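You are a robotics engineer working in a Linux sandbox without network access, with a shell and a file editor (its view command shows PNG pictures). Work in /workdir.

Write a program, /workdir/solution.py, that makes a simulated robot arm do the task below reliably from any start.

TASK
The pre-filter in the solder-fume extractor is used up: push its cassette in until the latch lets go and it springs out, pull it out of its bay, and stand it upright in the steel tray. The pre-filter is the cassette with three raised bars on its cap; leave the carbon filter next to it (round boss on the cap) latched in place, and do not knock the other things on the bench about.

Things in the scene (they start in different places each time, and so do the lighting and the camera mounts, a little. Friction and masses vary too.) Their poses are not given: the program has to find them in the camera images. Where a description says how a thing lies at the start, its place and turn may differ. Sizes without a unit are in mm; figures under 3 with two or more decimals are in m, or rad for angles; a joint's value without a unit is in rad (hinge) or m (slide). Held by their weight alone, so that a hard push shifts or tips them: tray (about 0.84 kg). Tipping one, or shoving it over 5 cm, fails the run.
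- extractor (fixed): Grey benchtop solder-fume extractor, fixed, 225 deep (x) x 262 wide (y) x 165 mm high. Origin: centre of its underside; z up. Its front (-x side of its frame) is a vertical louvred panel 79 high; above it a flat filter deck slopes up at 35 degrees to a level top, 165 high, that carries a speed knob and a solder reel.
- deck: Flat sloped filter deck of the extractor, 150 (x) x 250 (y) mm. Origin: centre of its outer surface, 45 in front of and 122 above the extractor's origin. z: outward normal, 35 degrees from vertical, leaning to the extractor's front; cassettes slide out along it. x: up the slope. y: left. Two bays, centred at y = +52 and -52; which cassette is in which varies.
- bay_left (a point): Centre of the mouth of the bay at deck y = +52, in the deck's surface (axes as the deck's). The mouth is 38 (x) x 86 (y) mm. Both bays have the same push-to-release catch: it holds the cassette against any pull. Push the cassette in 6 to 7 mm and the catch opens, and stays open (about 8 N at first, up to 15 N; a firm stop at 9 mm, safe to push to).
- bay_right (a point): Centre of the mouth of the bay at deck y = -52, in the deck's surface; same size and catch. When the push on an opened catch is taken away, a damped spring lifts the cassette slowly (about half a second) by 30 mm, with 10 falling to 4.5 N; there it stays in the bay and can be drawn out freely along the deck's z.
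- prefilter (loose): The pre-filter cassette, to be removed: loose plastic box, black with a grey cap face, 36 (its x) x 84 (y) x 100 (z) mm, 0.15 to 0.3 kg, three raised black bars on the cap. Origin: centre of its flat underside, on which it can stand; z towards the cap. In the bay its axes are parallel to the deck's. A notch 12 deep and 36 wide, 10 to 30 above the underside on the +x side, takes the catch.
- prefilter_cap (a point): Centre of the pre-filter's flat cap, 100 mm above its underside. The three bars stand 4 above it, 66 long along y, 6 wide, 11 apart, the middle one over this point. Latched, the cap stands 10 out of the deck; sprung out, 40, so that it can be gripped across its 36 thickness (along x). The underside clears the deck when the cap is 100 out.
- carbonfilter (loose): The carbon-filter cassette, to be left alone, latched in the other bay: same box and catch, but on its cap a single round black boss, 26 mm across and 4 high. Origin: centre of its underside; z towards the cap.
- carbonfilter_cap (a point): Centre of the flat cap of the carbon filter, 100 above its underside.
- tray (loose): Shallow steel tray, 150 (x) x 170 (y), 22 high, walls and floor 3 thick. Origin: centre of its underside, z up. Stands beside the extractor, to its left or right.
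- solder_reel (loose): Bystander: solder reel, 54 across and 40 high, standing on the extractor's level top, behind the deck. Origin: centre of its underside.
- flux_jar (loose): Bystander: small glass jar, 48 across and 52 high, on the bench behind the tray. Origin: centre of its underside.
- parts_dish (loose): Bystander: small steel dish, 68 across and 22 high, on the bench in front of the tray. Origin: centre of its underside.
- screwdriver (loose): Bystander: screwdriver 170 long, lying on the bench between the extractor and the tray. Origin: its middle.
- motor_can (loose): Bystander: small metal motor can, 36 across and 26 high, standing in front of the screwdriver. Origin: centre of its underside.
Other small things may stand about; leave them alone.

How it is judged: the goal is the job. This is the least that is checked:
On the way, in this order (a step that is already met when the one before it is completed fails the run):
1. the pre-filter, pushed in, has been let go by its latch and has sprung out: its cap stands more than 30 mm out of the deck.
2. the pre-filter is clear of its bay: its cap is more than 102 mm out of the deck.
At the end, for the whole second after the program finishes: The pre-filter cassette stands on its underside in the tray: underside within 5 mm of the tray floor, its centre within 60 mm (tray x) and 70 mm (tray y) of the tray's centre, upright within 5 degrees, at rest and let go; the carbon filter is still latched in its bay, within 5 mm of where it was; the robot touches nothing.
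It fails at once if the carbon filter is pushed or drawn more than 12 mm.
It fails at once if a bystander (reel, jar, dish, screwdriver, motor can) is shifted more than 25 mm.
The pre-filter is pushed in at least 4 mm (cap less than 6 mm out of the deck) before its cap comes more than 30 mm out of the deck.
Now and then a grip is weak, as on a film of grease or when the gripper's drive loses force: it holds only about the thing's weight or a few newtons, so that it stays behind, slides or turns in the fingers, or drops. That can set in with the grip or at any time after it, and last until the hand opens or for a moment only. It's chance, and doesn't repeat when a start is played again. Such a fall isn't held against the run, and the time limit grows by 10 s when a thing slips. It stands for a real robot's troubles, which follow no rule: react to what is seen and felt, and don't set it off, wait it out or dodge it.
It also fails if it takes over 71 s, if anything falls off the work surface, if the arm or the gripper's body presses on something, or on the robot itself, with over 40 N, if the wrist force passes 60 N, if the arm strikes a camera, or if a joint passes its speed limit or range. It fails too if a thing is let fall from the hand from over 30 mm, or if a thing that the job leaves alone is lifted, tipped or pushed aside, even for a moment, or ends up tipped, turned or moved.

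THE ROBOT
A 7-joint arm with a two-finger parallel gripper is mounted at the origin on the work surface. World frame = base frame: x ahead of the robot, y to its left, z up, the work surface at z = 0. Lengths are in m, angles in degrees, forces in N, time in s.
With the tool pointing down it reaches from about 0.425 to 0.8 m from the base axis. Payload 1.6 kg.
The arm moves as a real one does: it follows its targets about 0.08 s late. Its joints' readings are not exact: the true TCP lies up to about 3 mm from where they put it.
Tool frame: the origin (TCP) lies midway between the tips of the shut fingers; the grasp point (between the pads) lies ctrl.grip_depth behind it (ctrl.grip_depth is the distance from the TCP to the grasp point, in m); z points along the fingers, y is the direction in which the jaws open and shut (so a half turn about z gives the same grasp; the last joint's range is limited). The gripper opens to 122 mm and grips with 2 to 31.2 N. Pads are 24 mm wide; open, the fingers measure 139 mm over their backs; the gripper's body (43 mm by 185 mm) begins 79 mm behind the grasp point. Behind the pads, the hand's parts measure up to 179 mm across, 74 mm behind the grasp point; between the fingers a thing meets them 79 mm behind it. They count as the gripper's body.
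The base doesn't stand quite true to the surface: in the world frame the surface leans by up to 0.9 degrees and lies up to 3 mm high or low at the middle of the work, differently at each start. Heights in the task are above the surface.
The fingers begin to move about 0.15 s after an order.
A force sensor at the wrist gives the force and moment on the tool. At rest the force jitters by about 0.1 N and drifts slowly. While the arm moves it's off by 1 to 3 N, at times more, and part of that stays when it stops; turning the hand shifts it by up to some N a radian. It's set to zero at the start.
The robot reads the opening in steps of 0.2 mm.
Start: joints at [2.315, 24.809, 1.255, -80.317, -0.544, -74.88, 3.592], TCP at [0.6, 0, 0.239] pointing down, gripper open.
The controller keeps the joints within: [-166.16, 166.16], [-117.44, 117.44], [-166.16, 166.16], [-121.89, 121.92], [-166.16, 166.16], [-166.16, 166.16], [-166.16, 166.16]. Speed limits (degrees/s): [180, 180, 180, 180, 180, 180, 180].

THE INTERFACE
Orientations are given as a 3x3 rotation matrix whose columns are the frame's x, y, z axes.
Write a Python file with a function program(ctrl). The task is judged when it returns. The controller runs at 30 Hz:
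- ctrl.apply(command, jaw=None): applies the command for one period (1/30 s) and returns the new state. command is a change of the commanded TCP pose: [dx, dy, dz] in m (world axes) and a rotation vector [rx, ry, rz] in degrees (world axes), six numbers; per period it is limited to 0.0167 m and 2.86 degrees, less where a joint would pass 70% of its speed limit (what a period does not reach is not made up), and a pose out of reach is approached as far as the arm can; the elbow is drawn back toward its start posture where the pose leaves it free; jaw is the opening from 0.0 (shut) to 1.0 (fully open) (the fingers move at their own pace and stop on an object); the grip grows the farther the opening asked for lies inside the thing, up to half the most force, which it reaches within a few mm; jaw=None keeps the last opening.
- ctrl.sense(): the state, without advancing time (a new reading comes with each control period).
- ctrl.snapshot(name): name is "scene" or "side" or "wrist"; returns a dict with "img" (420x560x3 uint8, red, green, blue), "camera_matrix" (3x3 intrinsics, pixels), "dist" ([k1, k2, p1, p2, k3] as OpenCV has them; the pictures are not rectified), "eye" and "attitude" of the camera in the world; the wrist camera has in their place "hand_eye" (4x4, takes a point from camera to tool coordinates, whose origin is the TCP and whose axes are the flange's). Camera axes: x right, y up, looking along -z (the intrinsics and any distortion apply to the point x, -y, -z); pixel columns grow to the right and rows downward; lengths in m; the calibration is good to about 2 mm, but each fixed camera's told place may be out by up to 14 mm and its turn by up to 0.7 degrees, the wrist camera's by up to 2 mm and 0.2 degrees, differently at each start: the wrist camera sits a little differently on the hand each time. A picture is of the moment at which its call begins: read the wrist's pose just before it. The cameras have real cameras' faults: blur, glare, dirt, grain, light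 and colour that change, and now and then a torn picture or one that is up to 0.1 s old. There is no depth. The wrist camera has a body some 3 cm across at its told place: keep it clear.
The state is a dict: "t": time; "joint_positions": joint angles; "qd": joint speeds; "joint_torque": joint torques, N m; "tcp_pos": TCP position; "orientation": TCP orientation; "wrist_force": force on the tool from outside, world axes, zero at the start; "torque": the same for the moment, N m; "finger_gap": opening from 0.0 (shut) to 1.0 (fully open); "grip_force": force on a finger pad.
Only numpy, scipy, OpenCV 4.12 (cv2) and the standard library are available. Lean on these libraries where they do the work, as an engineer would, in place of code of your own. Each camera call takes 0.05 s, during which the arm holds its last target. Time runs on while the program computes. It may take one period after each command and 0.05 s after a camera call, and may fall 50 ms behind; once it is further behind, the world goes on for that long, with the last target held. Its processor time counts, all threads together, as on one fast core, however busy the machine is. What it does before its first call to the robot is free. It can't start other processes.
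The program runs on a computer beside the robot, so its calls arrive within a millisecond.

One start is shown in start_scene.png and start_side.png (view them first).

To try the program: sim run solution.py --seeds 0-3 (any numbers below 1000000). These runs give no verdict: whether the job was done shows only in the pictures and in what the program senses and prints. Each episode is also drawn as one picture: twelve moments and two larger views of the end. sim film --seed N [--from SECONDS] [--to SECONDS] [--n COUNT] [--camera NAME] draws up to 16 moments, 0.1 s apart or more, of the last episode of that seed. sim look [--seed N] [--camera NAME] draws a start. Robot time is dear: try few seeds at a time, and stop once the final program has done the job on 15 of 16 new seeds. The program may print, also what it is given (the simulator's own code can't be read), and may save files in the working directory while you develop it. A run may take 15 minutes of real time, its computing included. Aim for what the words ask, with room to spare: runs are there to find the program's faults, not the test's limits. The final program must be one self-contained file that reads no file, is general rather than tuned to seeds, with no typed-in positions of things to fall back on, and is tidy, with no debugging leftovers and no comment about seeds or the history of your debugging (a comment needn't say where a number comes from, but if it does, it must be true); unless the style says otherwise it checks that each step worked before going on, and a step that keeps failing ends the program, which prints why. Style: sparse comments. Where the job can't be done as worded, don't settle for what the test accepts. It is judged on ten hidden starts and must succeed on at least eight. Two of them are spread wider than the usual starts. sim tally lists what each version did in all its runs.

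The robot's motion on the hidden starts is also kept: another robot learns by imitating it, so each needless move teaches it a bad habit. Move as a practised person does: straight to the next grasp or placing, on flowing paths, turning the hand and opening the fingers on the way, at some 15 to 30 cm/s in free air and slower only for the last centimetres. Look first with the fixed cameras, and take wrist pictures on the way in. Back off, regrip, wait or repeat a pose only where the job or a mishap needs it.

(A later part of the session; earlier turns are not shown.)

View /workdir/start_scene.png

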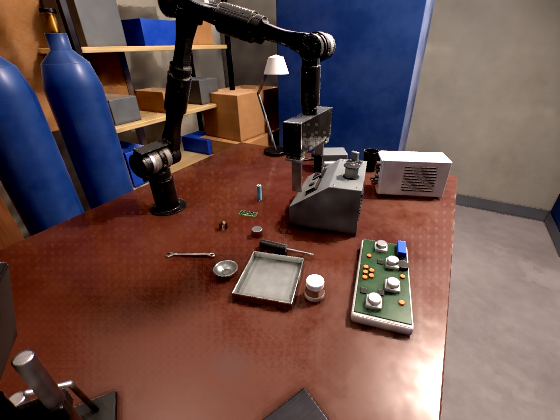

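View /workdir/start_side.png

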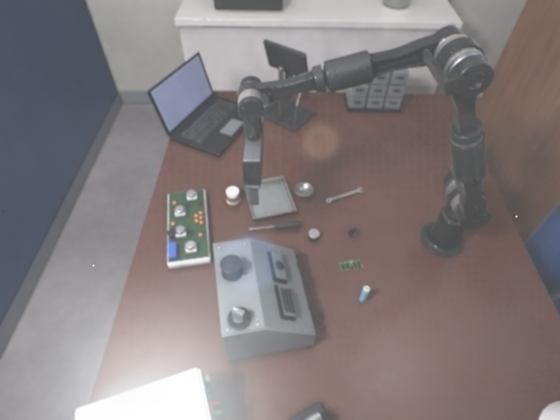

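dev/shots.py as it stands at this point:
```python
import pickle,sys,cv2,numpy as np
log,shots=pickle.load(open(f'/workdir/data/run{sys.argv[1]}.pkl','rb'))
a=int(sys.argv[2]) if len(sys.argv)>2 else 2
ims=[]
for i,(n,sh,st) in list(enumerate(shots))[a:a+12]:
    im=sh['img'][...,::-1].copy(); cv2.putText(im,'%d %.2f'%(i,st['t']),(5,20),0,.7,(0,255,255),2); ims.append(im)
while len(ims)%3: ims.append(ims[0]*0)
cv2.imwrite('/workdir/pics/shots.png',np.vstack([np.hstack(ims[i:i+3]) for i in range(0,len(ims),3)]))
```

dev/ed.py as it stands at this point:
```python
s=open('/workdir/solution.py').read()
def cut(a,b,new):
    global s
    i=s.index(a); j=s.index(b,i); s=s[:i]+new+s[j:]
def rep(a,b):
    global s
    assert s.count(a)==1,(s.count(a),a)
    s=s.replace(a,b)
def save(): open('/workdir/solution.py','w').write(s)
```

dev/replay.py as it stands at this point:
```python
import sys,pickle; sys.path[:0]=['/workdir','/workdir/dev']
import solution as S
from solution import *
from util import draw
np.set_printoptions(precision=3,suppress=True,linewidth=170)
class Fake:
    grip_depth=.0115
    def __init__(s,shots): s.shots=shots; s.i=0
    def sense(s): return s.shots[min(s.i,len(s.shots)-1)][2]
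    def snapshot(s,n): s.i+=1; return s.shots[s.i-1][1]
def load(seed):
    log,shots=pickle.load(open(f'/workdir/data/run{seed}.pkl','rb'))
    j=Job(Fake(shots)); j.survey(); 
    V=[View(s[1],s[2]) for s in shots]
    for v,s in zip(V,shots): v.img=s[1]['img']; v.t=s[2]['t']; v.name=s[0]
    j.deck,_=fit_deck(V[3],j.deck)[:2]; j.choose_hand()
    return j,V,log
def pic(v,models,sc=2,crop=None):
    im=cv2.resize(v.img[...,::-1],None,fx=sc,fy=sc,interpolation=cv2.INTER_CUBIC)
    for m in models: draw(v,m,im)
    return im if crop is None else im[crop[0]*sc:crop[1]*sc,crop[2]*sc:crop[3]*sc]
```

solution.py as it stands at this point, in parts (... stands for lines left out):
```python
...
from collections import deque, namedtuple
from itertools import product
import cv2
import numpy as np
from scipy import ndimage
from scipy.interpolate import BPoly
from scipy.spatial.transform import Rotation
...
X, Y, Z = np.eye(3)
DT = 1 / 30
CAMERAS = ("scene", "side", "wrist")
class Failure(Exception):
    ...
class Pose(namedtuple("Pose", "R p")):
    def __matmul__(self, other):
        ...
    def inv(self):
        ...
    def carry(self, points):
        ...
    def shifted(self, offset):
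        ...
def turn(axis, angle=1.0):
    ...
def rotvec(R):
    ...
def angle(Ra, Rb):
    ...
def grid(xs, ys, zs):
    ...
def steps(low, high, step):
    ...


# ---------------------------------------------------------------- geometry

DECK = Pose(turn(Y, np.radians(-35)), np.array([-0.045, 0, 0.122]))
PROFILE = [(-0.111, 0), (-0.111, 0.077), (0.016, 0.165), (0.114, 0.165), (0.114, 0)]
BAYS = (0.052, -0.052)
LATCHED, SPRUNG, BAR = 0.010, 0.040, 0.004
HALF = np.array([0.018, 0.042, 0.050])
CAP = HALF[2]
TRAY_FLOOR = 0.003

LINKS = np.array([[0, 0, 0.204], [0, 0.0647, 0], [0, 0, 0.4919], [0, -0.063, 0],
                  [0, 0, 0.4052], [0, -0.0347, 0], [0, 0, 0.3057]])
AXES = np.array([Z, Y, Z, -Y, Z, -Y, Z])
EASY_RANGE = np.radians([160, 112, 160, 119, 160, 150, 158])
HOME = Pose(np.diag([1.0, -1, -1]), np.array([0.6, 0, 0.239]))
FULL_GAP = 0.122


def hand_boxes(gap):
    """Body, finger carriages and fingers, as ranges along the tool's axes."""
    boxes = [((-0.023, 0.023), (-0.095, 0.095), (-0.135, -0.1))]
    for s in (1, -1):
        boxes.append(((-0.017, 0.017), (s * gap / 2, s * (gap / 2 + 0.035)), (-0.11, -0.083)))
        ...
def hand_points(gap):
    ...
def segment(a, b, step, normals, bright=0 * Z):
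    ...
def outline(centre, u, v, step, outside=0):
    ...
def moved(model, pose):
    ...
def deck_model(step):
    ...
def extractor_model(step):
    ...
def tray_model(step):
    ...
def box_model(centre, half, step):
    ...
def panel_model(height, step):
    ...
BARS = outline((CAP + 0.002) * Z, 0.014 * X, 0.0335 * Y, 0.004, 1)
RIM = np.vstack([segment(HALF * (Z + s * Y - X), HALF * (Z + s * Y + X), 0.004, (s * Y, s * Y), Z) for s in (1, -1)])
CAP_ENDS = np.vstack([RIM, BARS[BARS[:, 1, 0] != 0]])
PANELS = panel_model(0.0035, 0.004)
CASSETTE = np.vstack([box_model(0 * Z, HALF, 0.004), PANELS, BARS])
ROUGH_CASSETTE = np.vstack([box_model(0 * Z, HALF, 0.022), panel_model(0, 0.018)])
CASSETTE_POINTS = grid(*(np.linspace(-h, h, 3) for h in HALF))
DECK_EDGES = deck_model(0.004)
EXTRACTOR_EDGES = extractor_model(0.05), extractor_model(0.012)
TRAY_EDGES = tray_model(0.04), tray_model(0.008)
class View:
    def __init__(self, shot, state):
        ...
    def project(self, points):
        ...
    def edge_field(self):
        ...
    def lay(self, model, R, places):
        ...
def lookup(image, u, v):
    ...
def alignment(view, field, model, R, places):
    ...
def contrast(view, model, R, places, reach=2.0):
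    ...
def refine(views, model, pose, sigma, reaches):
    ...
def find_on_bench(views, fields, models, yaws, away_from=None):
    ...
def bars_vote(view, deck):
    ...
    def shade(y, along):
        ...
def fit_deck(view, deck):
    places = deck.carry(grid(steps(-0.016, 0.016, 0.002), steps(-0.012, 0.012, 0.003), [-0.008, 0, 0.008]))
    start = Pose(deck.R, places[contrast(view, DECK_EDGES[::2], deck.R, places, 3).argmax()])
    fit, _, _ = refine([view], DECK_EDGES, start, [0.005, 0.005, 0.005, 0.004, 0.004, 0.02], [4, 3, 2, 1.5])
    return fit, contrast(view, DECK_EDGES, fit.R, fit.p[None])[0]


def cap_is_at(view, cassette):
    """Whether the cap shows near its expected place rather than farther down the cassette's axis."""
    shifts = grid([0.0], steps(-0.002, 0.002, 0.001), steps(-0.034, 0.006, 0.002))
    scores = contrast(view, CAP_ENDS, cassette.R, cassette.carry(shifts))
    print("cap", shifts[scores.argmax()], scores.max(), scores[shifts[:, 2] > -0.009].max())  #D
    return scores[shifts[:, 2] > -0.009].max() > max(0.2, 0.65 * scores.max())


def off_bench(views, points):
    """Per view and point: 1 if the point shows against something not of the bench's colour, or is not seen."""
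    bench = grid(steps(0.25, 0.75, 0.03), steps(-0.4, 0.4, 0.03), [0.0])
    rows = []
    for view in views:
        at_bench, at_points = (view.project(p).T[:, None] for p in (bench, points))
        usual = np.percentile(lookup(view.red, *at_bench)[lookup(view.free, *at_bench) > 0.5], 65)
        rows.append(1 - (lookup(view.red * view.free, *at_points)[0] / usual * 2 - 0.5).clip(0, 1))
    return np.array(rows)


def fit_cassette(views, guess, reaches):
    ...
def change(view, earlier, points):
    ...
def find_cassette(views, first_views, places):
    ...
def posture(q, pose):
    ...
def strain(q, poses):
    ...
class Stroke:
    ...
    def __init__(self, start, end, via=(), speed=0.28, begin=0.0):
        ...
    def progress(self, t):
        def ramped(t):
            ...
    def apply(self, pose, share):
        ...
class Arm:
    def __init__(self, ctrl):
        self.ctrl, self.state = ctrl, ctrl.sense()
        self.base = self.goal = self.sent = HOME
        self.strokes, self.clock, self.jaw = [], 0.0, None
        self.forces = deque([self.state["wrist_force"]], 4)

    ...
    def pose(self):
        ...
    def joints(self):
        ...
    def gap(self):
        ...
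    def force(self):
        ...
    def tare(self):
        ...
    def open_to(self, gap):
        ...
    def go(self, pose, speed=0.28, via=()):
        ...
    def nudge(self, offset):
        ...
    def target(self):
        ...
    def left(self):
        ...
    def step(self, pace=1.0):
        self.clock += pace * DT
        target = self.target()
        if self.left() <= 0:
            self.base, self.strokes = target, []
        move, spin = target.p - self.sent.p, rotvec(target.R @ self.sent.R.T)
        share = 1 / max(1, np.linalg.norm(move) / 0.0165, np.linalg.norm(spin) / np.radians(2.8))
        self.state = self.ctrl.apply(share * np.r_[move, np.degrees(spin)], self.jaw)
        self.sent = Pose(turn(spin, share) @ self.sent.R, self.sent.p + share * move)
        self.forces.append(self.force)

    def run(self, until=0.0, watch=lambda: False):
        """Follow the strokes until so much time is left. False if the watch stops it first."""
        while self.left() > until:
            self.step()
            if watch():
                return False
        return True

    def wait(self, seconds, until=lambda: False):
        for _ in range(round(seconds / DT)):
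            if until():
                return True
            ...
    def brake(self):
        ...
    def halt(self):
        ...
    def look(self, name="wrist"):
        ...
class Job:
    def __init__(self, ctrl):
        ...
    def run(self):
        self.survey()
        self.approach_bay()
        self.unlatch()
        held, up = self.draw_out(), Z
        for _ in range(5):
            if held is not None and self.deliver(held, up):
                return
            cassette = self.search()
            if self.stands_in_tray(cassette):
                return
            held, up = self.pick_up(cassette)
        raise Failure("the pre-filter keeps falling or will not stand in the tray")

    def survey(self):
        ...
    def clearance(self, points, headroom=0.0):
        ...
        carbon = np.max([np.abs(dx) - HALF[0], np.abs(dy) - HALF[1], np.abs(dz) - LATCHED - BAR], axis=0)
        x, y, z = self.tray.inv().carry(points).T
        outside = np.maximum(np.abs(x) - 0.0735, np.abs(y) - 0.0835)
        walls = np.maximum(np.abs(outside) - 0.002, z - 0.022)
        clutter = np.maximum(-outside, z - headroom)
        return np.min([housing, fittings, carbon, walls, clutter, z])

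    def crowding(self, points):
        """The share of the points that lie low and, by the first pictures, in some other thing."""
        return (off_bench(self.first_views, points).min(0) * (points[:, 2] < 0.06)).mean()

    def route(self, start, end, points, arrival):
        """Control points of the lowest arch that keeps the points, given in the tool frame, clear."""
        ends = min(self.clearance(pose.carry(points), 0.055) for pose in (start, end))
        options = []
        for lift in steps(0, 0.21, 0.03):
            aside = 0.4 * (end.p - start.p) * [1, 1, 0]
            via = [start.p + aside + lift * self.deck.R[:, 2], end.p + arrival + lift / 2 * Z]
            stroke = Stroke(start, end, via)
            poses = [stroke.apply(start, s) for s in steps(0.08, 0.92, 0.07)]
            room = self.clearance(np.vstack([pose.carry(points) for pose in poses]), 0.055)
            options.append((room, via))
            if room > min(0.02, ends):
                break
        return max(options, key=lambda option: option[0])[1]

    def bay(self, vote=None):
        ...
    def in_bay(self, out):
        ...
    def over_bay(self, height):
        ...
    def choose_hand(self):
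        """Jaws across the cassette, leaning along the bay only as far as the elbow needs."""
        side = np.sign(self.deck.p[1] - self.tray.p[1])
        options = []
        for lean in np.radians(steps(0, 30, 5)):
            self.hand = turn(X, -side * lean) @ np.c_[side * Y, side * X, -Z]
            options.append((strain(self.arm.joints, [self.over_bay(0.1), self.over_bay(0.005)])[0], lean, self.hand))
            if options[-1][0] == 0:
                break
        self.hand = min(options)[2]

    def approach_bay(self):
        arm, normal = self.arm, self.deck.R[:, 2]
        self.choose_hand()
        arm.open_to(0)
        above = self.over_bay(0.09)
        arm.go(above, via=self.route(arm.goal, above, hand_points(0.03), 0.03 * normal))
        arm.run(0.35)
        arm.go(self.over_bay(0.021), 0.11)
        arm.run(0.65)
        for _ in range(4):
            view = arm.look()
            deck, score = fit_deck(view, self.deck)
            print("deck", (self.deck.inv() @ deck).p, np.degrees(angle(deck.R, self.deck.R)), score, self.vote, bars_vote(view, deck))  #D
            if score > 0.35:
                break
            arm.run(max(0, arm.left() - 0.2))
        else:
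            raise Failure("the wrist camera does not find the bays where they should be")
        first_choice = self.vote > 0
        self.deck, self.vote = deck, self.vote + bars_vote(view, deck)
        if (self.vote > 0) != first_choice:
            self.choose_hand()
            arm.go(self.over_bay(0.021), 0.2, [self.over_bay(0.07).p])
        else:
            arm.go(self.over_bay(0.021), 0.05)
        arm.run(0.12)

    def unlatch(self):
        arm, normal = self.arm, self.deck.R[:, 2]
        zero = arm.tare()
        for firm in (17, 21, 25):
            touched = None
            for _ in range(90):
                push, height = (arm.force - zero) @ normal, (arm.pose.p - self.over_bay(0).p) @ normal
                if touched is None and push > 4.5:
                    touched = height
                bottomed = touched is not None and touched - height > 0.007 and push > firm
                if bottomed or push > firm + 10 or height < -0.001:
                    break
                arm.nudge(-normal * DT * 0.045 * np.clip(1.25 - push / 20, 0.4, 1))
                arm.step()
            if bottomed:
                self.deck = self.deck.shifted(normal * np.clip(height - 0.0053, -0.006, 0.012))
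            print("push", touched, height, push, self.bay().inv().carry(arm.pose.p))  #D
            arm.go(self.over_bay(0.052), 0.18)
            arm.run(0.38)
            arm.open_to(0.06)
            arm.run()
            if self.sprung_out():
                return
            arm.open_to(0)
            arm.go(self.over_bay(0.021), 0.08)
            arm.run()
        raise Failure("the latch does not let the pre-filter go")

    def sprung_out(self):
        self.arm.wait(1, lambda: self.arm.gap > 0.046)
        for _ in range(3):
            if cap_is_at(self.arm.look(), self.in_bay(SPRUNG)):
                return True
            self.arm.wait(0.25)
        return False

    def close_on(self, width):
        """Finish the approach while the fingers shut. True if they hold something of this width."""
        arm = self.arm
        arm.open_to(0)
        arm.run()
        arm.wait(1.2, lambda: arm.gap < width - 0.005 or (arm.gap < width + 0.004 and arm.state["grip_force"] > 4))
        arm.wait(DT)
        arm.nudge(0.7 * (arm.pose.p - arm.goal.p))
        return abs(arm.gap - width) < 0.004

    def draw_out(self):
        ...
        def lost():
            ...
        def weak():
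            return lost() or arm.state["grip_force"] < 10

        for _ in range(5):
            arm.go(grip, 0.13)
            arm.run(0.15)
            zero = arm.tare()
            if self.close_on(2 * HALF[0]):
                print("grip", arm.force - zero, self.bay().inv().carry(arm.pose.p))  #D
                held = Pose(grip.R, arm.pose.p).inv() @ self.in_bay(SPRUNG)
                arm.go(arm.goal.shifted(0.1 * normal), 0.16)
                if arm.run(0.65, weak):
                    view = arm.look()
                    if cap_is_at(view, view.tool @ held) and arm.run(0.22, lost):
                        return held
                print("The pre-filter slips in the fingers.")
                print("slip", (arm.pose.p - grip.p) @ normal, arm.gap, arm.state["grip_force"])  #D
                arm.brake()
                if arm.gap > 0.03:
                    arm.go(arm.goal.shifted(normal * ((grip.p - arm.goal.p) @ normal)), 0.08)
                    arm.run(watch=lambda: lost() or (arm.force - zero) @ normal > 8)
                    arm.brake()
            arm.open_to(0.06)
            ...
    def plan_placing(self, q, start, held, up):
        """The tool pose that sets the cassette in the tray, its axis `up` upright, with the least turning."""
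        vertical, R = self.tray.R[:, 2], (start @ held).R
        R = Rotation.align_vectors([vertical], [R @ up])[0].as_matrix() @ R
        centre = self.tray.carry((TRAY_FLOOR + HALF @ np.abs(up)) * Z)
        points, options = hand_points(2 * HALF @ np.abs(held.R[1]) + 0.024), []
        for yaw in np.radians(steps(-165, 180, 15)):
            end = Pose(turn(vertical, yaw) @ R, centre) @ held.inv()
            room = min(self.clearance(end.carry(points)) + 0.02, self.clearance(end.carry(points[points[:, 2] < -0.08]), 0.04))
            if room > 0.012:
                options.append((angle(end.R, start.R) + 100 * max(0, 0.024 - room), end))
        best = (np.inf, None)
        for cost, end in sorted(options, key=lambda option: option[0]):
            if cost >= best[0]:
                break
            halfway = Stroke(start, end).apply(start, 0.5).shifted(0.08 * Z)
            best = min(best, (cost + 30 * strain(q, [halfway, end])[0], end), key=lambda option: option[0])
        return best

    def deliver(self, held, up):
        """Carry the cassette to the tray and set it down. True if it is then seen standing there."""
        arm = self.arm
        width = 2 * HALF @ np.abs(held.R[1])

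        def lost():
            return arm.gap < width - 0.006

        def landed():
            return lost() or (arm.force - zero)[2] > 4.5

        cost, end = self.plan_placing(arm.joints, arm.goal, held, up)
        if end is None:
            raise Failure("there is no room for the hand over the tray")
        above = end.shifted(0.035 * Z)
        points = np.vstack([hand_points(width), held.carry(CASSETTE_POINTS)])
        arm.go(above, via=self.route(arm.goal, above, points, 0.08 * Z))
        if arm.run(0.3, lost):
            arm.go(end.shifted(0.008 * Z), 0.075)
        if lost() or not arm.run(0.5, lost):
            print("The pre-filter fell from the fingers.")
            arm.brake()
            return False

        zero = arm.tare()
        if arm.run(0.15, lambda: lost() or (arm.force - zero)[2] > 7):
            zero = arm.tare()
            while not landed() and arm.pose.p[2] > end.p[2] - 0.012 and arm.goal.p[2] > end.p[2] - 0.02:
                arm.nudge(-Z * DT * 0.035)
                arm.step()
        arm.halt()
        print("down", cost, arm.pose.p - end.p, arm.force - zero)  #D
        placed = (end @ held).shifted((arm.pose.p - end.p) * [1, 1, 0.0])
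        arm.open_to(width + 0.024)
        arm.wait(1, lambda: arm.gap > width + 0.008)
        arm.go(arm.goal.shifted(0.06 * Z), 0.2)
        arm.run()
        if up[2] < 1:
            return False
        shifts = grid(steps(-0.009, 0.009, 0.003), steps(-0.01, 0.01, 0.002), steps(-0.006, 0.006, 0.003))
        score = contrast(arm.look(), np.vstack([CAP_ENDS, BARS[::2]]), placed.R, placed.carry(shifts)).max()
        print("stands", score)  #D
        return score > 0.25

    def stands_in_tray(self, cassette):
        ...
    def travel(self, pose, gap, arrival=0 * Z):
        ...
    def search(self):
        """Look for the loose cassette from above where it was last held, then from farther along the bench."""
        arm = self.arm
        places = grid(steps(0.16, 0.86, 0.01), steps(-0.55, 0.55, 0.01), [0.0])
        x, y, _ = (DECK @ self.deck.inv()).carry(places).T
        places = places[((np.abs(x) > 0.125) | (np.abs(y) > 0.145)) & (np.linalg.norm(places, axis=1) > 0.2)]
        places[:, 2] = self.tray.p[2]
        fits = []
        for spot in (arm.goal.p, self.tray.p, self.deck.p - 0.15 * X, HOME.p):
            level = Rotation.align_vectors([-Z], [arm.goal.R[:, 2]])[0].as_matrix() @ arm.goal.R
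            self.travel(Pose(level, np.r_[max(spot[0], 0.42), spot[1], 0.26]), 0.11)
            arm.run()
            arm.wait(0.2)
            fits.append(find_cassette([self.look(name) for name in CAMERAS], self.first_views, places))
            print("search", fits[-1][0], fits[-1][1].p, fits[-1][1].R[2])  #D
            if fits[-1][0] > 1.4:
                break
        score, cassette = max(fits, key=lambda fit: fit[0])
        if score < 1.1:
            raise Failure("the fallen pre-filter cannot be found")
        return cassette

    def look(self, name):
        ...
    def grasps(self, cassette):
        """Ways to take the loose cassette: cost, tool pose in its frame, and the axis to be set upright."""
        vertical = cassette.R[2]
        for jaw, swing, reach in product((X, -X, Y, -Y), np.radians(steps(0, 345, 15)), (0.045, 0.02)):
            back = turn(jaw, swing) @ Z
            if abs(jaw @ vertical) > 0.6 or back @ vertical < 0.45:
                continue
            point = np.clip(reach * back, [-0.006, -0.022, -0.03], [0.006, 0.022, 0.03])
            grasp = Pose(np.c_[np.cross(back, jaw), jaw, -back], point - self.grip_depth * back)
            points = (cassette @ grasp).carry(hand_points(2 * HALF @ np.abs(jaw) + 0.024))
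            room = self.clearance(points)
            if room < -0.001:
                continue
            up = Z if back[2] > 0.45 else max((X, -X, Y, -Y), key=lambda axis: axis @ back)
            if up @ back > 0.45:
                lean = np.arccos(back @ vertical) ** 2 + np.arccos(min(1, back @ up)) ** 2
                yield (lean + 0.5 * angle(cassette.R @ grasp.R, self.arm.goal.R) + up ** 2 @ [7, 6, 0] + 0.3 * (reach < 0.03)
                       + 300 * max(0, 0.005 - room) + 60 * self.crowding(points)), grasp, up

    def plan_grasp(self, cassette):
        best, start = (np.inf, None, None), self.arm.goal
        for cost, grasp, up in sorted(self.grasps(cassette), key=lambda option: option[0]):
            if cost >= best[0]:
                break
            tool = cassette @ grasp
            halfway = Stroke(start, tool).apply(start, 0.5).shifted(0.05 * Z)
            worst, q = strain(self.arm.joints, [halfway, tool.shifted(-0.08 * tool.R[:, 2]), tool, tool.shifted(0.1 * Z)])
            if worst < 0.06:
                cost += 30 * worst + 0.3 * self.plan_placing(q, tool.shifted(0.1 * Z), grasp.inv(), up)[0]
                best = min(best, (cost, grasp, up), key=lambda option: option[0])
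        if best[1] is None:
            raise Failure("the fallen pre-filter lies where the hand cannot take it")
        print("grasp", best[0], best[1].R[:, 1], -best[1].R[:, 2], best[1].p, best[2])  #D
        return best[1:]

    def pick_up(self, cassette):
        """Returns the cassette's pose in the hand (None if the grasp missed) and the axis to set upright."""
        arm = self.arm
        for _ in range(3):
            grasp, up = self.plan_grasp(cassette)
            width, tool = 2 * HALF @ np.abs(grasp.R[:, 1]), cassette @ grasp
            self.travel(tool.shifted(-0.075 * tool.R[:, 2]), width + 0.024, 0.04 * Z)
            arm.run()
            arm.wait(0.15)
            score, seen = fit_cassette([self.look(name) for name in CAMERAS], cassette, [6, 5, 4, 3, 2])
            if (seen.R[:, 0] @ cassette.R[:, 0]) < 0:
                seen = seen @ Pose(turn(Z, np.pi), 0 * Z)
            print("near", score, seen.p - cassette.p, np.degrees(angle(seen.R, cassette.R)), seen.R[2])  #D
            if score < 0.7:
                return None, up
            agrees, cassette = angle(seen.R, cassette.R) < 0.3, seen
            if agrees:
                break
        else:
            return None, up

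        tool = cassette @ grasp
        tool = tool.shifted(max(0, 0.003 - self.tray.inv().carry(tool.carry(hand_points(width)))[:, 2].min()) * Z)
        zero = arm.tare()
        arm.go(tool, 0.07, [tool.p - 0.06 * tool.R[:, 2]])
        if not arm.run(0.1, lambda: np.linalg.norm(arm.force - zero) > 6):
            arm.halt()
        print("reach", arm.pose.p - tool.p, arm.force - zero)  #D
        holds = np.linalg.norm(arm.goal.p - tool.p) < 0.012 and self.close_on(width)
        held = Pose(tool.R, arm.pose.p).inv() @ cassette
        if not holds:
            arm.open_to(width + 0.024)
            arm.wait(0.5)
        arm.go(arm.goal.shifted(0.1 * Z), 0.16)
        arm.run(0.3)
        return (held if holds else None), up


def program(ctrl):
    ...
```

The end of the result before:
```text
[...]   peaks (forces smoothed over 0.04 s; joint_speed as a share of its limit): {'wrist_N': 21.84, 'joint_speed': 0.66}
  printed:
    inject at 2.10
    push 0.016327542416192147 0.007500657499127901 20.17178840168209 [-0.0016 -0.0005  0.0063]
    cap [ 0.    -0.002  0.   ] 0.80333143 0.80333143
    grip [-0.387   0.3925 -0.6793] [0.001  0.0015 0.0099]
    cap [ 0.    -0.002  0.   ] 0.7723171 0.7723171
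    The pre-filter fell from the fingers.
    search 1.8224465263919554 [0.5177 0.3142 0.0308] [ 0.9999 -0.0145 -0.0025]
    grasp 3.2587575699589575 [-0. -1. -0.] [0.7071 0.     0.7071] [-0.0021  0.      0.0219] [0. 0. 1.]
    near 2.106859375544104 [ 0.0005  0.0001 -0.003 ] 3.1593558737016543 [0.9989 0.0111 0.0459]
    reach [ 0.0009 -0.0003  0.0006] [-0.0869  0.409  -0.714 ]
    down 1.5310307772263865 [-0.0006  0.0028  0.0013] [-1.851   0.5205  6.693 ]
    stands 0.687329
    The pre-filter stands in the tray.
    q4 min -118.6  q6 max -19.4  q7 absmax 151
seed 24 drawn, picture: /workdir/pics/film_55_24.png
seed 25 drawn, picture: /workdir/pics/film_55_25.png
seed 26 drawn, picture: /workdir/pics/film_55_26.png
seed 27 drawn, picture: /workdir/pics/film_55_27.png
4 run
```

```bash
cd /workdir; python3 dev/shots.py 26 3; for s in 24 25 26 27; do cp data/run$s.pkl data/run9$s.pkl; done
```

View /workdir/pics/film_55_25.png

View /workdir/pics/film_55_24.png

View /workdir/pics/shots.png

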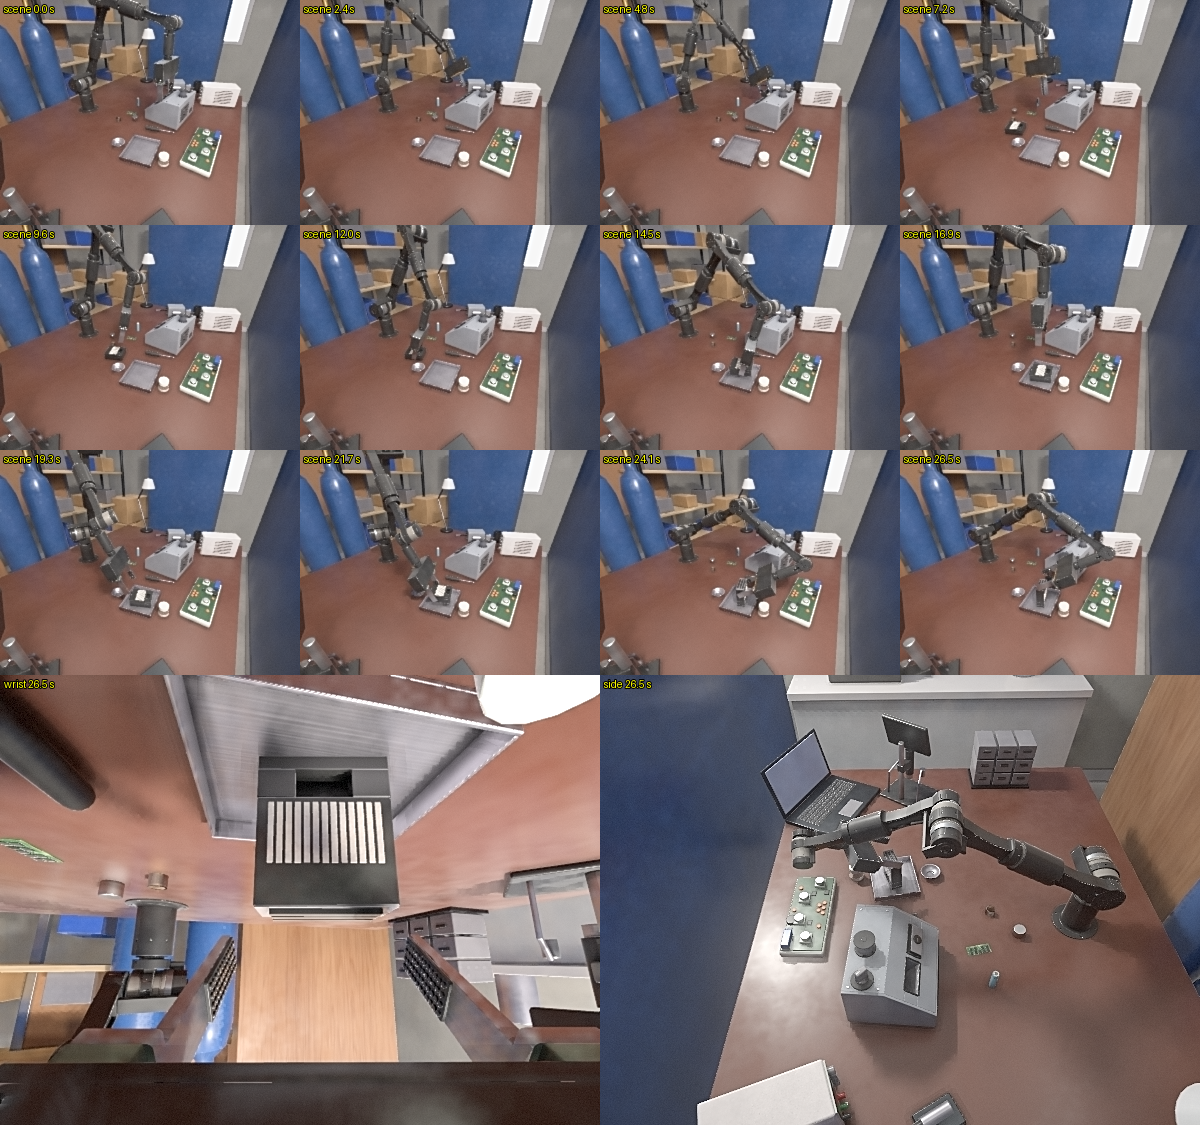

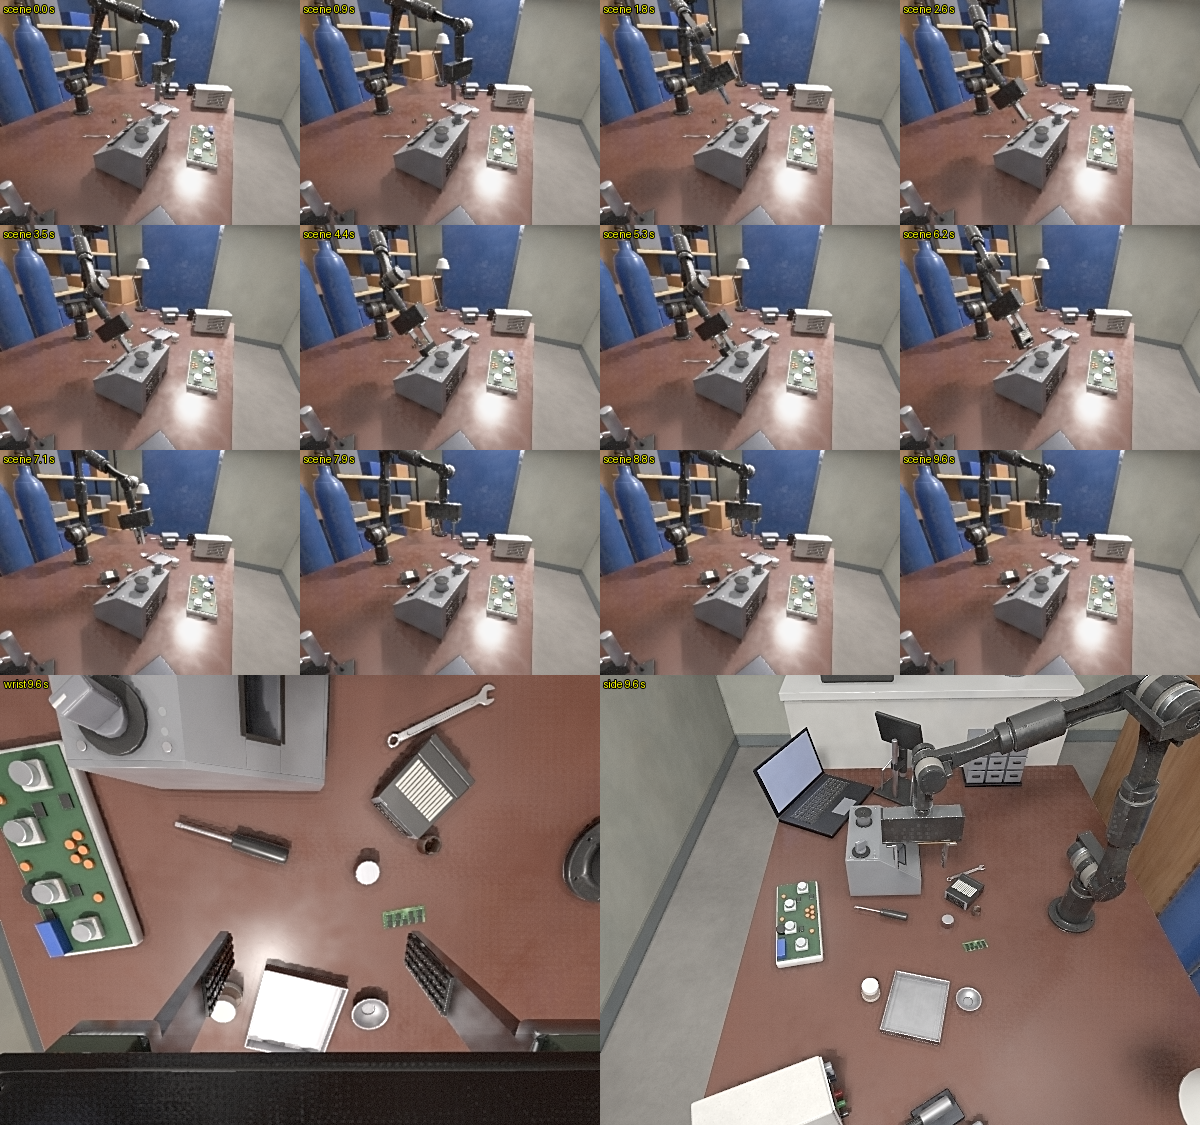

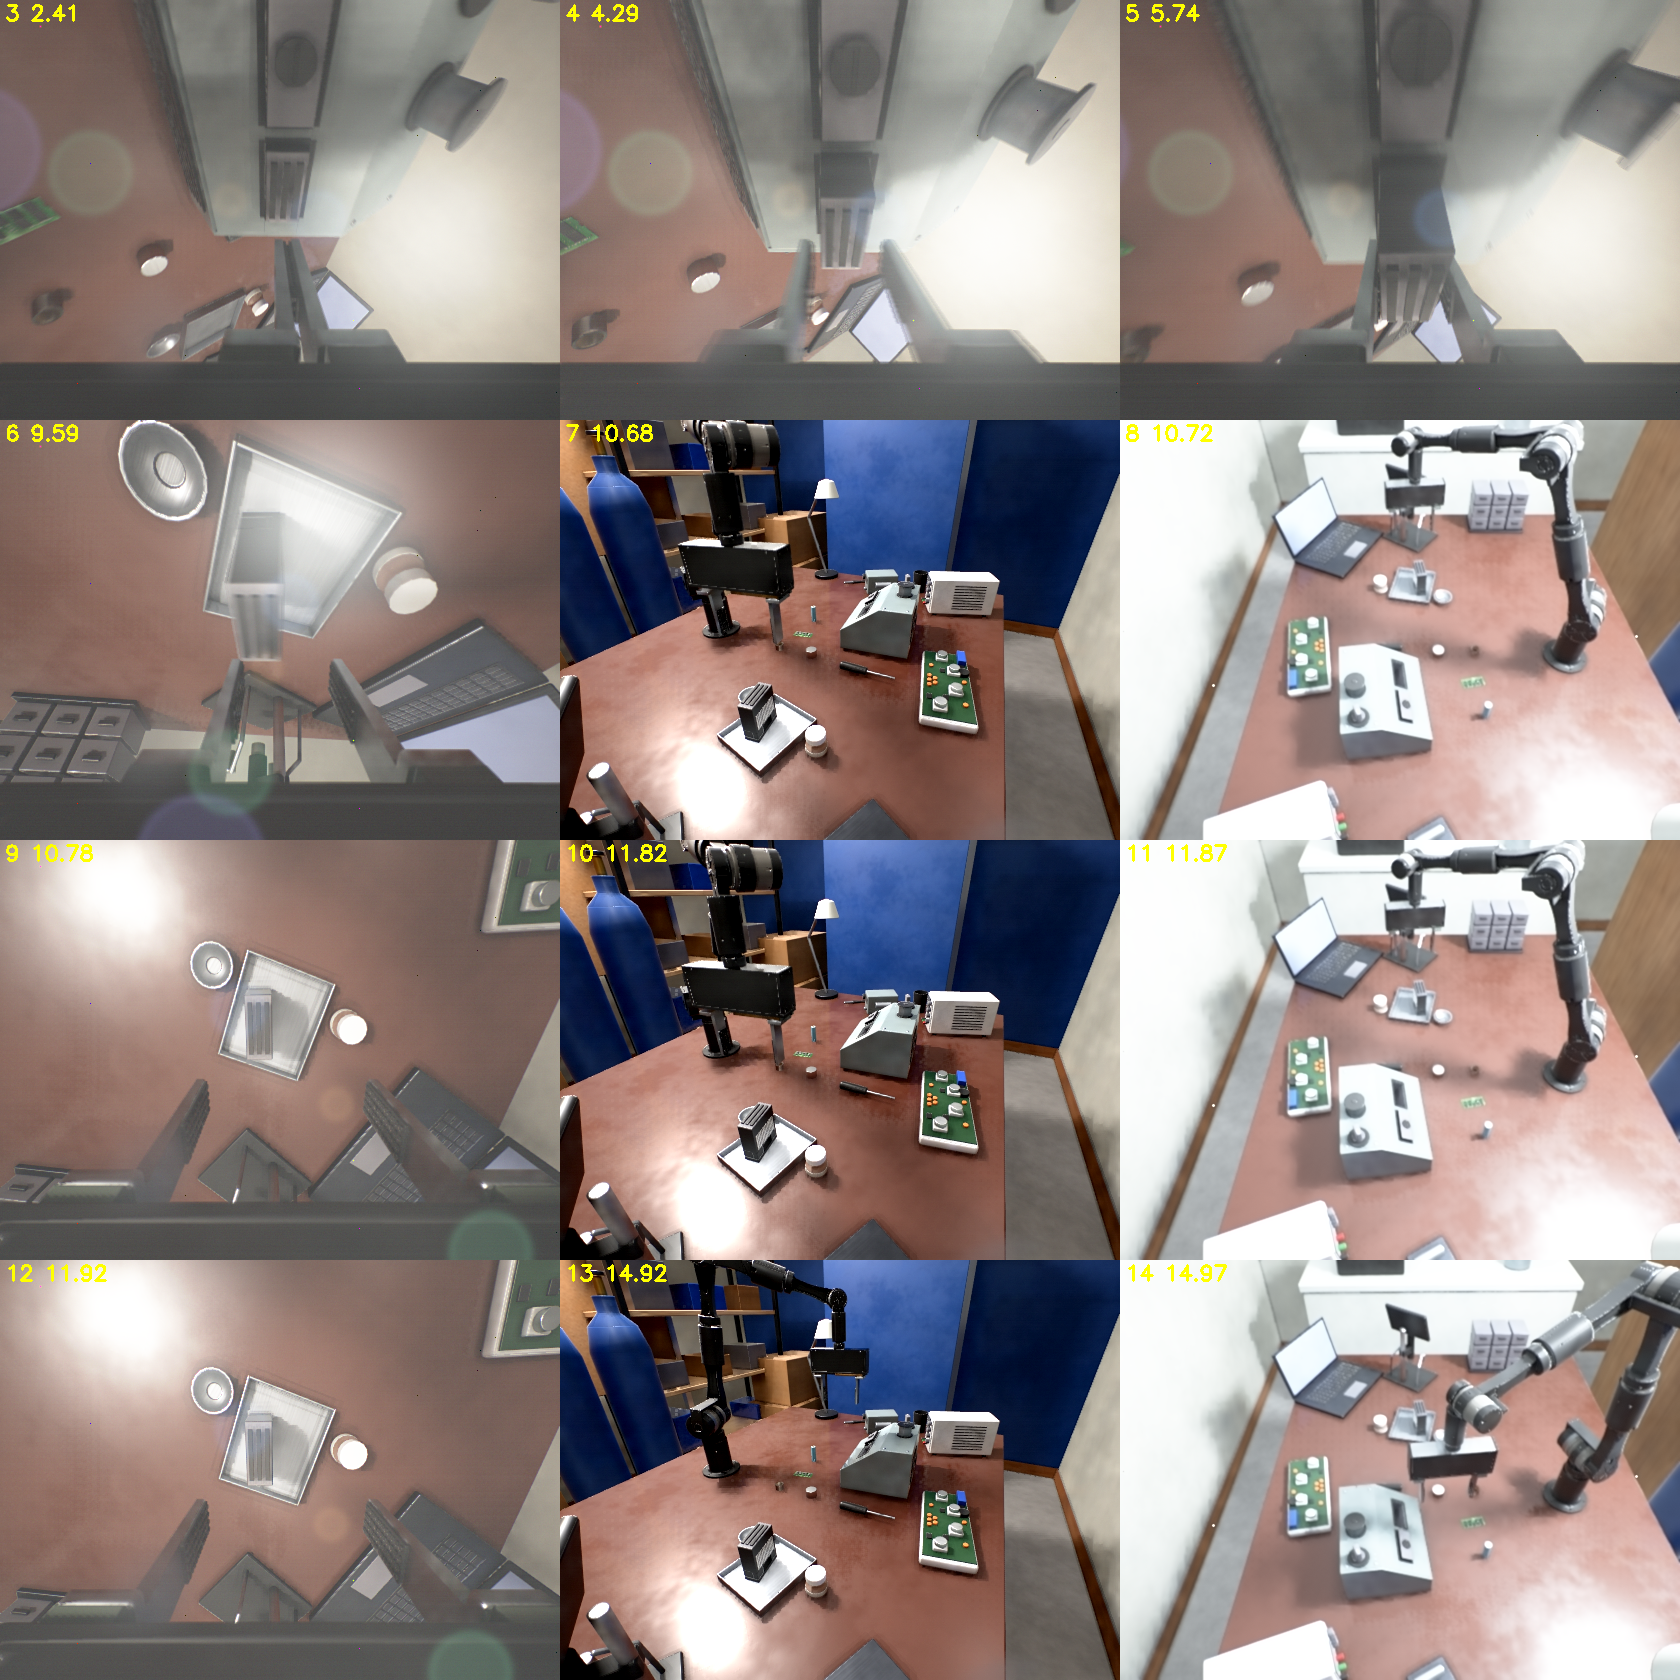

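```bash
cd /workdir; python3 - <<'E'
import sys; sys.path.insert(0,'dev')
from ed import *
cut("def cap_is_at","def off_bench",'''def cap_scores(view, cassette):
    """How well the cap shows near its expected place, and farther down the cassette's axis."""
    shifts = grid([0.0], steps(-0.003, 0.003, 0.001), steps(-0.034, 0.006, 0.002))
    scores = contrast(view, CAP_ENDS, cassette.R, cassette.carry(shifts))
    near = shifts[:, 2] > -0.011
    print("cap", shifts[scores.argmax()], scores[near].max(), scores[~near].max())  #D
    return scores[near].max(), scores[~near].max()


''')
rep('''            if cap_is_at(self.arm.look(), self.in_bay(SPRUNG)):
''','''            out, sunk = cap_scores(self.arm.look(), self.in_bay(SPRUNG))
            if out > max(0.2, 0.65 * sunk):
''')
rep('''                    if cap_is_at(view, view.tool @ held) and arm.run(0.22, lost):
''','''                    kept, slid = cap_scores(view, view.tool @ held)
                    if slid < max(0.3, 1.6 * kept) and arm.run(0.22, weak):
''')
cut("    def unlatch","    def sprung_out",'''    def unlatch(self):
        arm, normal, zero = self.arm, self.deck.R[:, 2], self.arm.tare()

        def push():
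            return (arm.force - zero) @ normal

        def height():
            return (arm.pose.p - self.over_bay(0).p) @ normal

        def back_off():
            arm.go(self.over_bay(SPRUNG + 0.012), 0.18)
            arm.run(0.38)
            arm.open_to(0.06)
            arm.run()

        for firm in (17, 21, 25):
            touched = None
            for _ in range(90):
                if touched is None and push() > 4.5:
                    touched = height()
                if touched is not None and touched - height() > 0.007 and push() > firm:
                    self.deck = self.deck.shifted(normal * np.clip(height() - BOTTOMED, -0.006, 0.012))
                    break
                if push() > firm + 10 or height() < -0.004:
                    break
                arm.nudge(-normal * DT * 0.045 * np.clip(1.25 - push() / 20, 0.4, 1))
                arm.step()
            print("push", touched, height(), push(), self.bay().inv().carry(arm.pose.p))  #D
            back_off()
            if self.sprung_out():
                return
            arm.open_to(0)
            arm.wait(1, lambda: arm.gap < 0.004)
            arm.go(self.over_bay(POISED), 0.05)
            if not arm.run(watch=lambda: push() > 3.5 and height() > 0.028):
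                arm.halt()
                back_off()
                arm.wait(1, lambda: arm.gap > 0.046)
                return
        raise Failure("the latch does not let the pre-filter go")

''')
import ed
ed.s=ed.s.replace("self.over_bay(0.021)","self.over_bay(POISED)")
rep("LATCHED, SPRUNG, BAR = 0.010, 0.040, 0.004\n","LATCHED, SPRUNG, BAR = 0.010, 0.040, 0.004\nPOISED, BOTTOMED = 0.021, 0.005\n")
rep("steps(0, 30, 5)","steps(0, 35, 5)")
rep('''        held, up = self.draw_out(), Z
        for _ in range(5):
            if held is not None and self.deliver(held, up):
                return
            cassette = self.search()
''','''        held, up = self.draw_out(), Z
        for _ in range(5):
            cassette = self.deliver(held, up) if held else None
            cassette = cassette or self.search()
''')
rep('''"""Carry the cassette to the tray and set it down. True if it is then seen standing there."""''','''"""Carry the cassette to the tray and set it down. Returns its pose, or None if that is in doubt."""''')
rep('''            arm.brake()
            return False
''','''            arm.brake()
            return None
''')
rep('''        if up[2] < 1:
            return False
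''','''        if up[2] < 1:
            return placed
''')
rep("        return score > 0.25\n","        return placed if score > 0.25 else None\n")
rep("steps(-0.009, 0.009, 0.003), steps(-0.01, 0.01, 0.002), steps(-0.006, 0.006, 0.003)","steps(-0.012, 0.012, 0.002), steps(-0.012, 0.012, 0.002), steps(-0.008, 0.004, 0.003)")
rep("            if fits[-1][0] > 1.4:\n","            if fits[-1][0] > (1.0 if self.stands_in_tray(fits[-1][1]) else 1.4):\n")
rep('''                break
        score, cassette = max(fits''','''                return fits[-1][1]
        score, cassette = max(fits''')
rep('''        for spot in (arm.goal.p, self.tray.p, self.deck.p - 0.15 * X, HOME.p):
''','''        for spot in (arm.goal.p, HOME.p, self.tray.p, self.deck.p - 0.15 * X):
''')
rep('''    def crowding(''','''    def hand_room(self, tool, gap):
        """Clearance of the fingers, and of the rest of the hand, which must also stay above the clutter."""
        points = hand_points(gap)
        return self.clearance(tool.carry(points)), self.clearance(tool.carry(points[points[:, 2] < -0.08]), CLUTTER)

    def crowding(''')
ed.s=ed.s.replace(", 0.055)",", CLUTTER)")
rep("TRAY_FLOOR = 0.003\n","TRAY_FLOOR = 0.003\nCLUTTER = 0.055\n")
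rep("        points, options = hand_points(2 * HALF @ np.abs(held.R[1]) + 0.024), []\n","        options = []\n")
cut("            room = min(self.clearance(end.carry(points)) + 0.02","        best = (np.inf, None)",'''            fingers, body = self.hand_room(end, 2 * HALF @ np.abs(held.R[1]) + PLAY)
            if fingers > -0.002 and body > 0.008:
                options.append((angle(end.R, start.R) + 100 * max(0, 0.004 - fingers, 0.024 - body), end))
''')
cut("            points = (cassette @ grasp).carry(hand_points(","    def plan_grasp",'''            tool, gap = cassette @ grasp, 2 * HALF @ np.abs(jaw) + PLAY
            up = Z if back[2] > 0.45 else max((X, -X, Y, -Y), key=lambda axis: axis @ back)
            room = min(self.hand_room(tool, gap))
            if room > -0.001 and up @ back > 0.45:
                lean = np.arccos(back @ vertical) ** 2 + np.arccos(min(1, back @ up)) ** 2
                detour = 0.5 * angle(tool.R, self.arm.goal.R) + up ** 2 @ [7, 6, 0]
                risk = 300 * max(0, 0.005 - room) + 60 * self.crowding(tool.carry(hand_points(gap))) + 0.3 * (reach < 0.03)
                yield lean + detour + risk, grasp, up

''')
ed.s=ed.s.replace("width + 0.024","width + PLAY")
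rep("FULL_GAP = 0.122\n","FULL_GAP, PLAY = 0.122, 0.024\n")
rep('''        best, start = (np.inf, None, None), self.arm.goal
''','''        sunk = -self.tray.inv().carry(cassette.carry(CASSETTE_POINTS))[:, 2].min()
        cassette = cassette.shifted(max(0, sunk) * Z)
        best, start = (np.inf, None, None), self.arm.goal
''')
rep("        tool = tool.shifted(max(0, 0.003 - self.tray.inv().carry(tool.carry(hand_points(width)))[:, 2].min()) * Z)\n","")
rep('''        self.forces.append(self.force)

''','''        self.forces.append(self.force)
        self.make_up(target)

    def make_up(self, target):
        """Near a joint's limit of speed or range the controller drops part of a command; win it back."""
        self.trail.append(target)
        if np.abs(self.state["qd"]).max() > 115 or (np.abs(self.joints) > STOPS).any():
            self.doubt_until = self.clock + 1.2
        if self.clock < self.doubt_until and np.linalg.norm(self.force) < 6:
            due = self.trail[0]
            self.sent = Pose(turn(rotvec(self.pose.R @ due.R.T), 0.08) @ self.sent.R,
                             self.sent.p + 0.08 * (self.pose.p - due.p))

''')
rep('''        self.forces = deque([self.state["wrist_force"]], 4)
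''','''        self.forces, self.trail, self.doubt_until = deque([self.force], 4), deque([], 4), 0.0
''')
rep("EASY_RANGE = ","STOPS = np.radians([165, 116.5, 165, 121.3, 165, 165, 165])\nEASY_RANGE = ")
save()
E
cat > dev/t10.py <<'E'
from replay import *
import time
log,shots=pickle.load(open('data/run3.pkl','rb'))
rng=np.random.default_rng(0); out=[]
for k in range(150):
    j=Job(Fake(shots)); sd=rng.choice([-1,1])
    ex=Pose(turn(Z,np.radians(rng.uniform(-24,24))),np.array([rng.uniform(.51,.63),sd*rng.uniform(.18,.27),0])); j.deck=ex@DECK
    j.tray=Pose(turn(Z,np.radians(rng.uniform(-25,25))),np.array([rng.uniform(.43,.70),-sd*rng.uniform(.08,.34),0])); j.vote=rng.choice([-1,1])
    j.choose_hand(); n=j.deck.R[:,2]
    def along(q,a,b,via,pts):
        st=Stroke(a,b,via); Q=[]; room=1
        for u in np.linspace(0,1,16)[1:]:
            P=st.apply(a,u); q=posture(q,P); Q.append(q); room=min(room,j.clearance(P.carry(pts)))
        return np.degrees(Q),room,st.end
    ab=j.over_bay(.09); Q1,r1,T1=along(j.arm.joints,HOME,ab,j.route(HOME,ab,hand_points(.03),.03*n),hand_points(.03))
    grip=j.bay()@Pose(j.hand,.021*Z+.0115*j.hand[:,2]); held=grip.inv()@j.in_bay(SPRUNG); top=grip.shifted(.1*n)
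    q=posture(np.radians(Q1[-1]),grip); qg=np.degrees(q); q=posture(q,top)
    t=time.process_time(); cost,end=j.plan_placing(q,top,held,Z); pts=np.vstack([hand_points(.036),held.carry(CASSETTE_POINTS)])
    if end is None: print('none',ex.p,j.tray.p); continue
    via=j.route(top,end.shifted(.035*Z),pts,.08*Z); t=time.process_time()-t
    Q2,r2,T2=along(q,top,end.shifted(.035*Z),via,pts)
    out.append([ex.p[0],ex.p[1],np.degrees(rotvec(ex.R)[2]),j.tray.p[0],j.tray.p[1],np.degrees(np.arcsin(abs(j.hand[2,0]))),Q1[:,3].min(),qg[3],Q2[:,3].min(),Q2[:,5].max(),abs(Q2[:,6]).max(),r1*1e3,r2*1e3,np.degrees(angle(end.R,top.R)),cost,t,T2])
o=np.array(out); np.set_printoptions(precision=2)
print('x y yaw tx ty lean q4a q4g q4c q6c q7c r1 r2 turn cost t T')
for p in (0,5,25,50,75,95,100): print(np.percentile(o,p,axis=0))
print(o[(o[:,8]<-121.5)|(o[:,9]>-8)|(o[:,7]<-121.5)])
E
export OMP_NUM_THREADS=1 OPENBLAS_NUM_THREADS=1; python3 dev/t10.py
```

```text
x y yaw tx ty lean q4a q4g q4c q6c q7c r1 r2 turn cost t T
[   0.51   -0.27  -23.99    0.43   -0.34    0.   -131.44 -130.48 -131.04  -71.25   31.96   19.07   12.     35.      0.61    0.01    1.38]
[   0.52   -0.26  -21.13    0.45   -0.32    0.   -126.35 -125.13 -125.57  -57.65   52.59   21.69   15.56   35.      0.61    0.01    1.66]
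[   0.54   -0.22  -10.14    0.48   -0.23    0.   -118.27 -118.13 -119.66  -50.85   80.64   26.78   22.16   35.      0.61    0.02    2.  ]
[   0.58    0.19    2.14    0.56   -0.1     5.   -117.19 -116.76 -117.33  -46.31   94.93   29.64   27.21   35.      0.61    0.02    2.26]
[   0.6     0.23   11.21    0.62    0.2    23.75 -113.81 -114.17 -114.68  -38.55  107.74   48.5    30.87   35.      0.61    0.02    2.52]
[   0.62    0.27   20.99    0.69    0.29   35.   -102.43 -102.34 -106.83  -28.74  124.38   73.68   35.97   45.79    0.8     0.02    2.83]
[  0.63   0.27  23.77   0.7    0.34  35.   -92.89 -94.   -99.62 -24.1  150.37  76.    38.    68.63   1.2    0.03   3.08]
[[   0.54    0.18   14.22    0.48   -0.1    35.   -131.23 -129.92 -129.38  -56.45   31.96   23.82   21.11   68.63    1.2     0.02    1.38]
 [   0.56    0.27   20.5     0.54   -0.24   35.   -117.78 -116.   -122.47  -45.39   69.61   72.86   33.27   37.99    0.66    0.02    2.42]
 [   0.55    0.27    0.51    0.48   -0.31    5.   -118.06 -118.16 -122.5   -41.68  121.72   24.1    28.55   35.      0.61    0.02    2.77]
 [   0.53    0.27   23.46    0.56   -0.29   35.   -129.19 -127.43 -129.43  -48.03   69.48   73.98   35.82   45.79    0.8     0.02    2.25]
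 [   0.57    0.22   13.5     0.45   -0.26   35.   -116.89 -115.43 -121.95  -53.23   58.35   42.77   32.51   45.79    0.8     0.02    2.35]
 [   0.54    0.2    10.85    0.58   -0.21   35.   -127.77 -126.53 -127.97  -46.48   69.7    26.61   30.18   35.      0.61    0.02    1.85]
 [   0.53    0.23   21.3     0.47   -0.31    0.   -129.82 -129.56 -127.29  -24.56  150.37   51.18   29.05   35.      0.61    0.01    2.12]
 [   0.52    0.2     5.34    0.54   -0.34   30.   -118.65 -118.58 -122.93  -50.59   77.43   26.65   31.5    37.99    0.66    0.02    2.69]
 [   0.51    0.2    -3.52    0.47   -0.3    20.   -117.8  -118.62 -122.14  -51.06   81.16   26.27   27.16   37.99    0.66    0.02    2.57]
 [   0.61    0.2    19.82    0.45   -0.19   35.   -120.6  -118.34 -122.21  -54.21   53.71   75.43   32.65   45.79    0.8     0.02    1.95]
 [   0.53    0.23   15.87    0.62   -0.33   35.   -128.57 -127.24 -129.51  -38.04   87.62   43.39   37.61   35.      0.61    0.02    2.4 ]
 [   0.56    0.19   20.96    0.67   -0.09   35.   -126.6  -125.06 -125.    -59.64   49.94   40.24   20.17   56.44    0.99    0.02    2.  ]
 [   0.52   -0.23  -13.58    0.45    0.28   30.   -118.14 -117.47 -121.66  -43.61   84.53   38.5    36.09   37.99    0.66    0.02    2.07]
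 [   0.53    0.19   18.98    0.45   -0.22   35.   -127.45 -126.37 -127.6   -61.99   43.54   27.16   29.7    68.63    1.2     0.03    2.04]
 [   0.51    0.21   14.74    0.49   -0.17   35.   -131.44 -130.48 -131.04  -56.29   51.03   33.58   28.09   45.79    0.8     0.02    1.66]
 [   0.55    0.26   10.02    0.43   -0.27   35.   -120.74 -119.5  -122.18  -62.86   50.33   51.41   35.81   56.44    0.99    0.03    2.18]
 [   0.53    0.26   15.48    0.45   -0.08   35.   -126.04 -124.7  -126.05  -60.74   41.92   55.14   33.1    45.79    0.8     0.02    1.48]
 [   0.56    0.2    23.41    0.5    -0.23    0.   -125.78 -125.19 -123.44  -27.02  139.67   50.97   37.14   35.      0.61    0.01    1.73]
 [   0.59    0.25    9.9     0.46   -0.3    15.   -117.42 -116.42 -122.55  -41.24  117.76   58.45   34.45   35.      0.61    0.02    2.62]
 [   0.57    0.24   -4.7     0.44   -0.33    0.   -118.77 -118.83 -122.8   -38.24  127.56   19.07   28.64   35.      0.61    0.02    2.78]
 [   0.59    0.26   15.54    0.49   -0.22   35.   -119.17 -116.95 -121.58  -47.15   62.37   75.43   37.87   37.99    0.66    0.02    1.99]]
```

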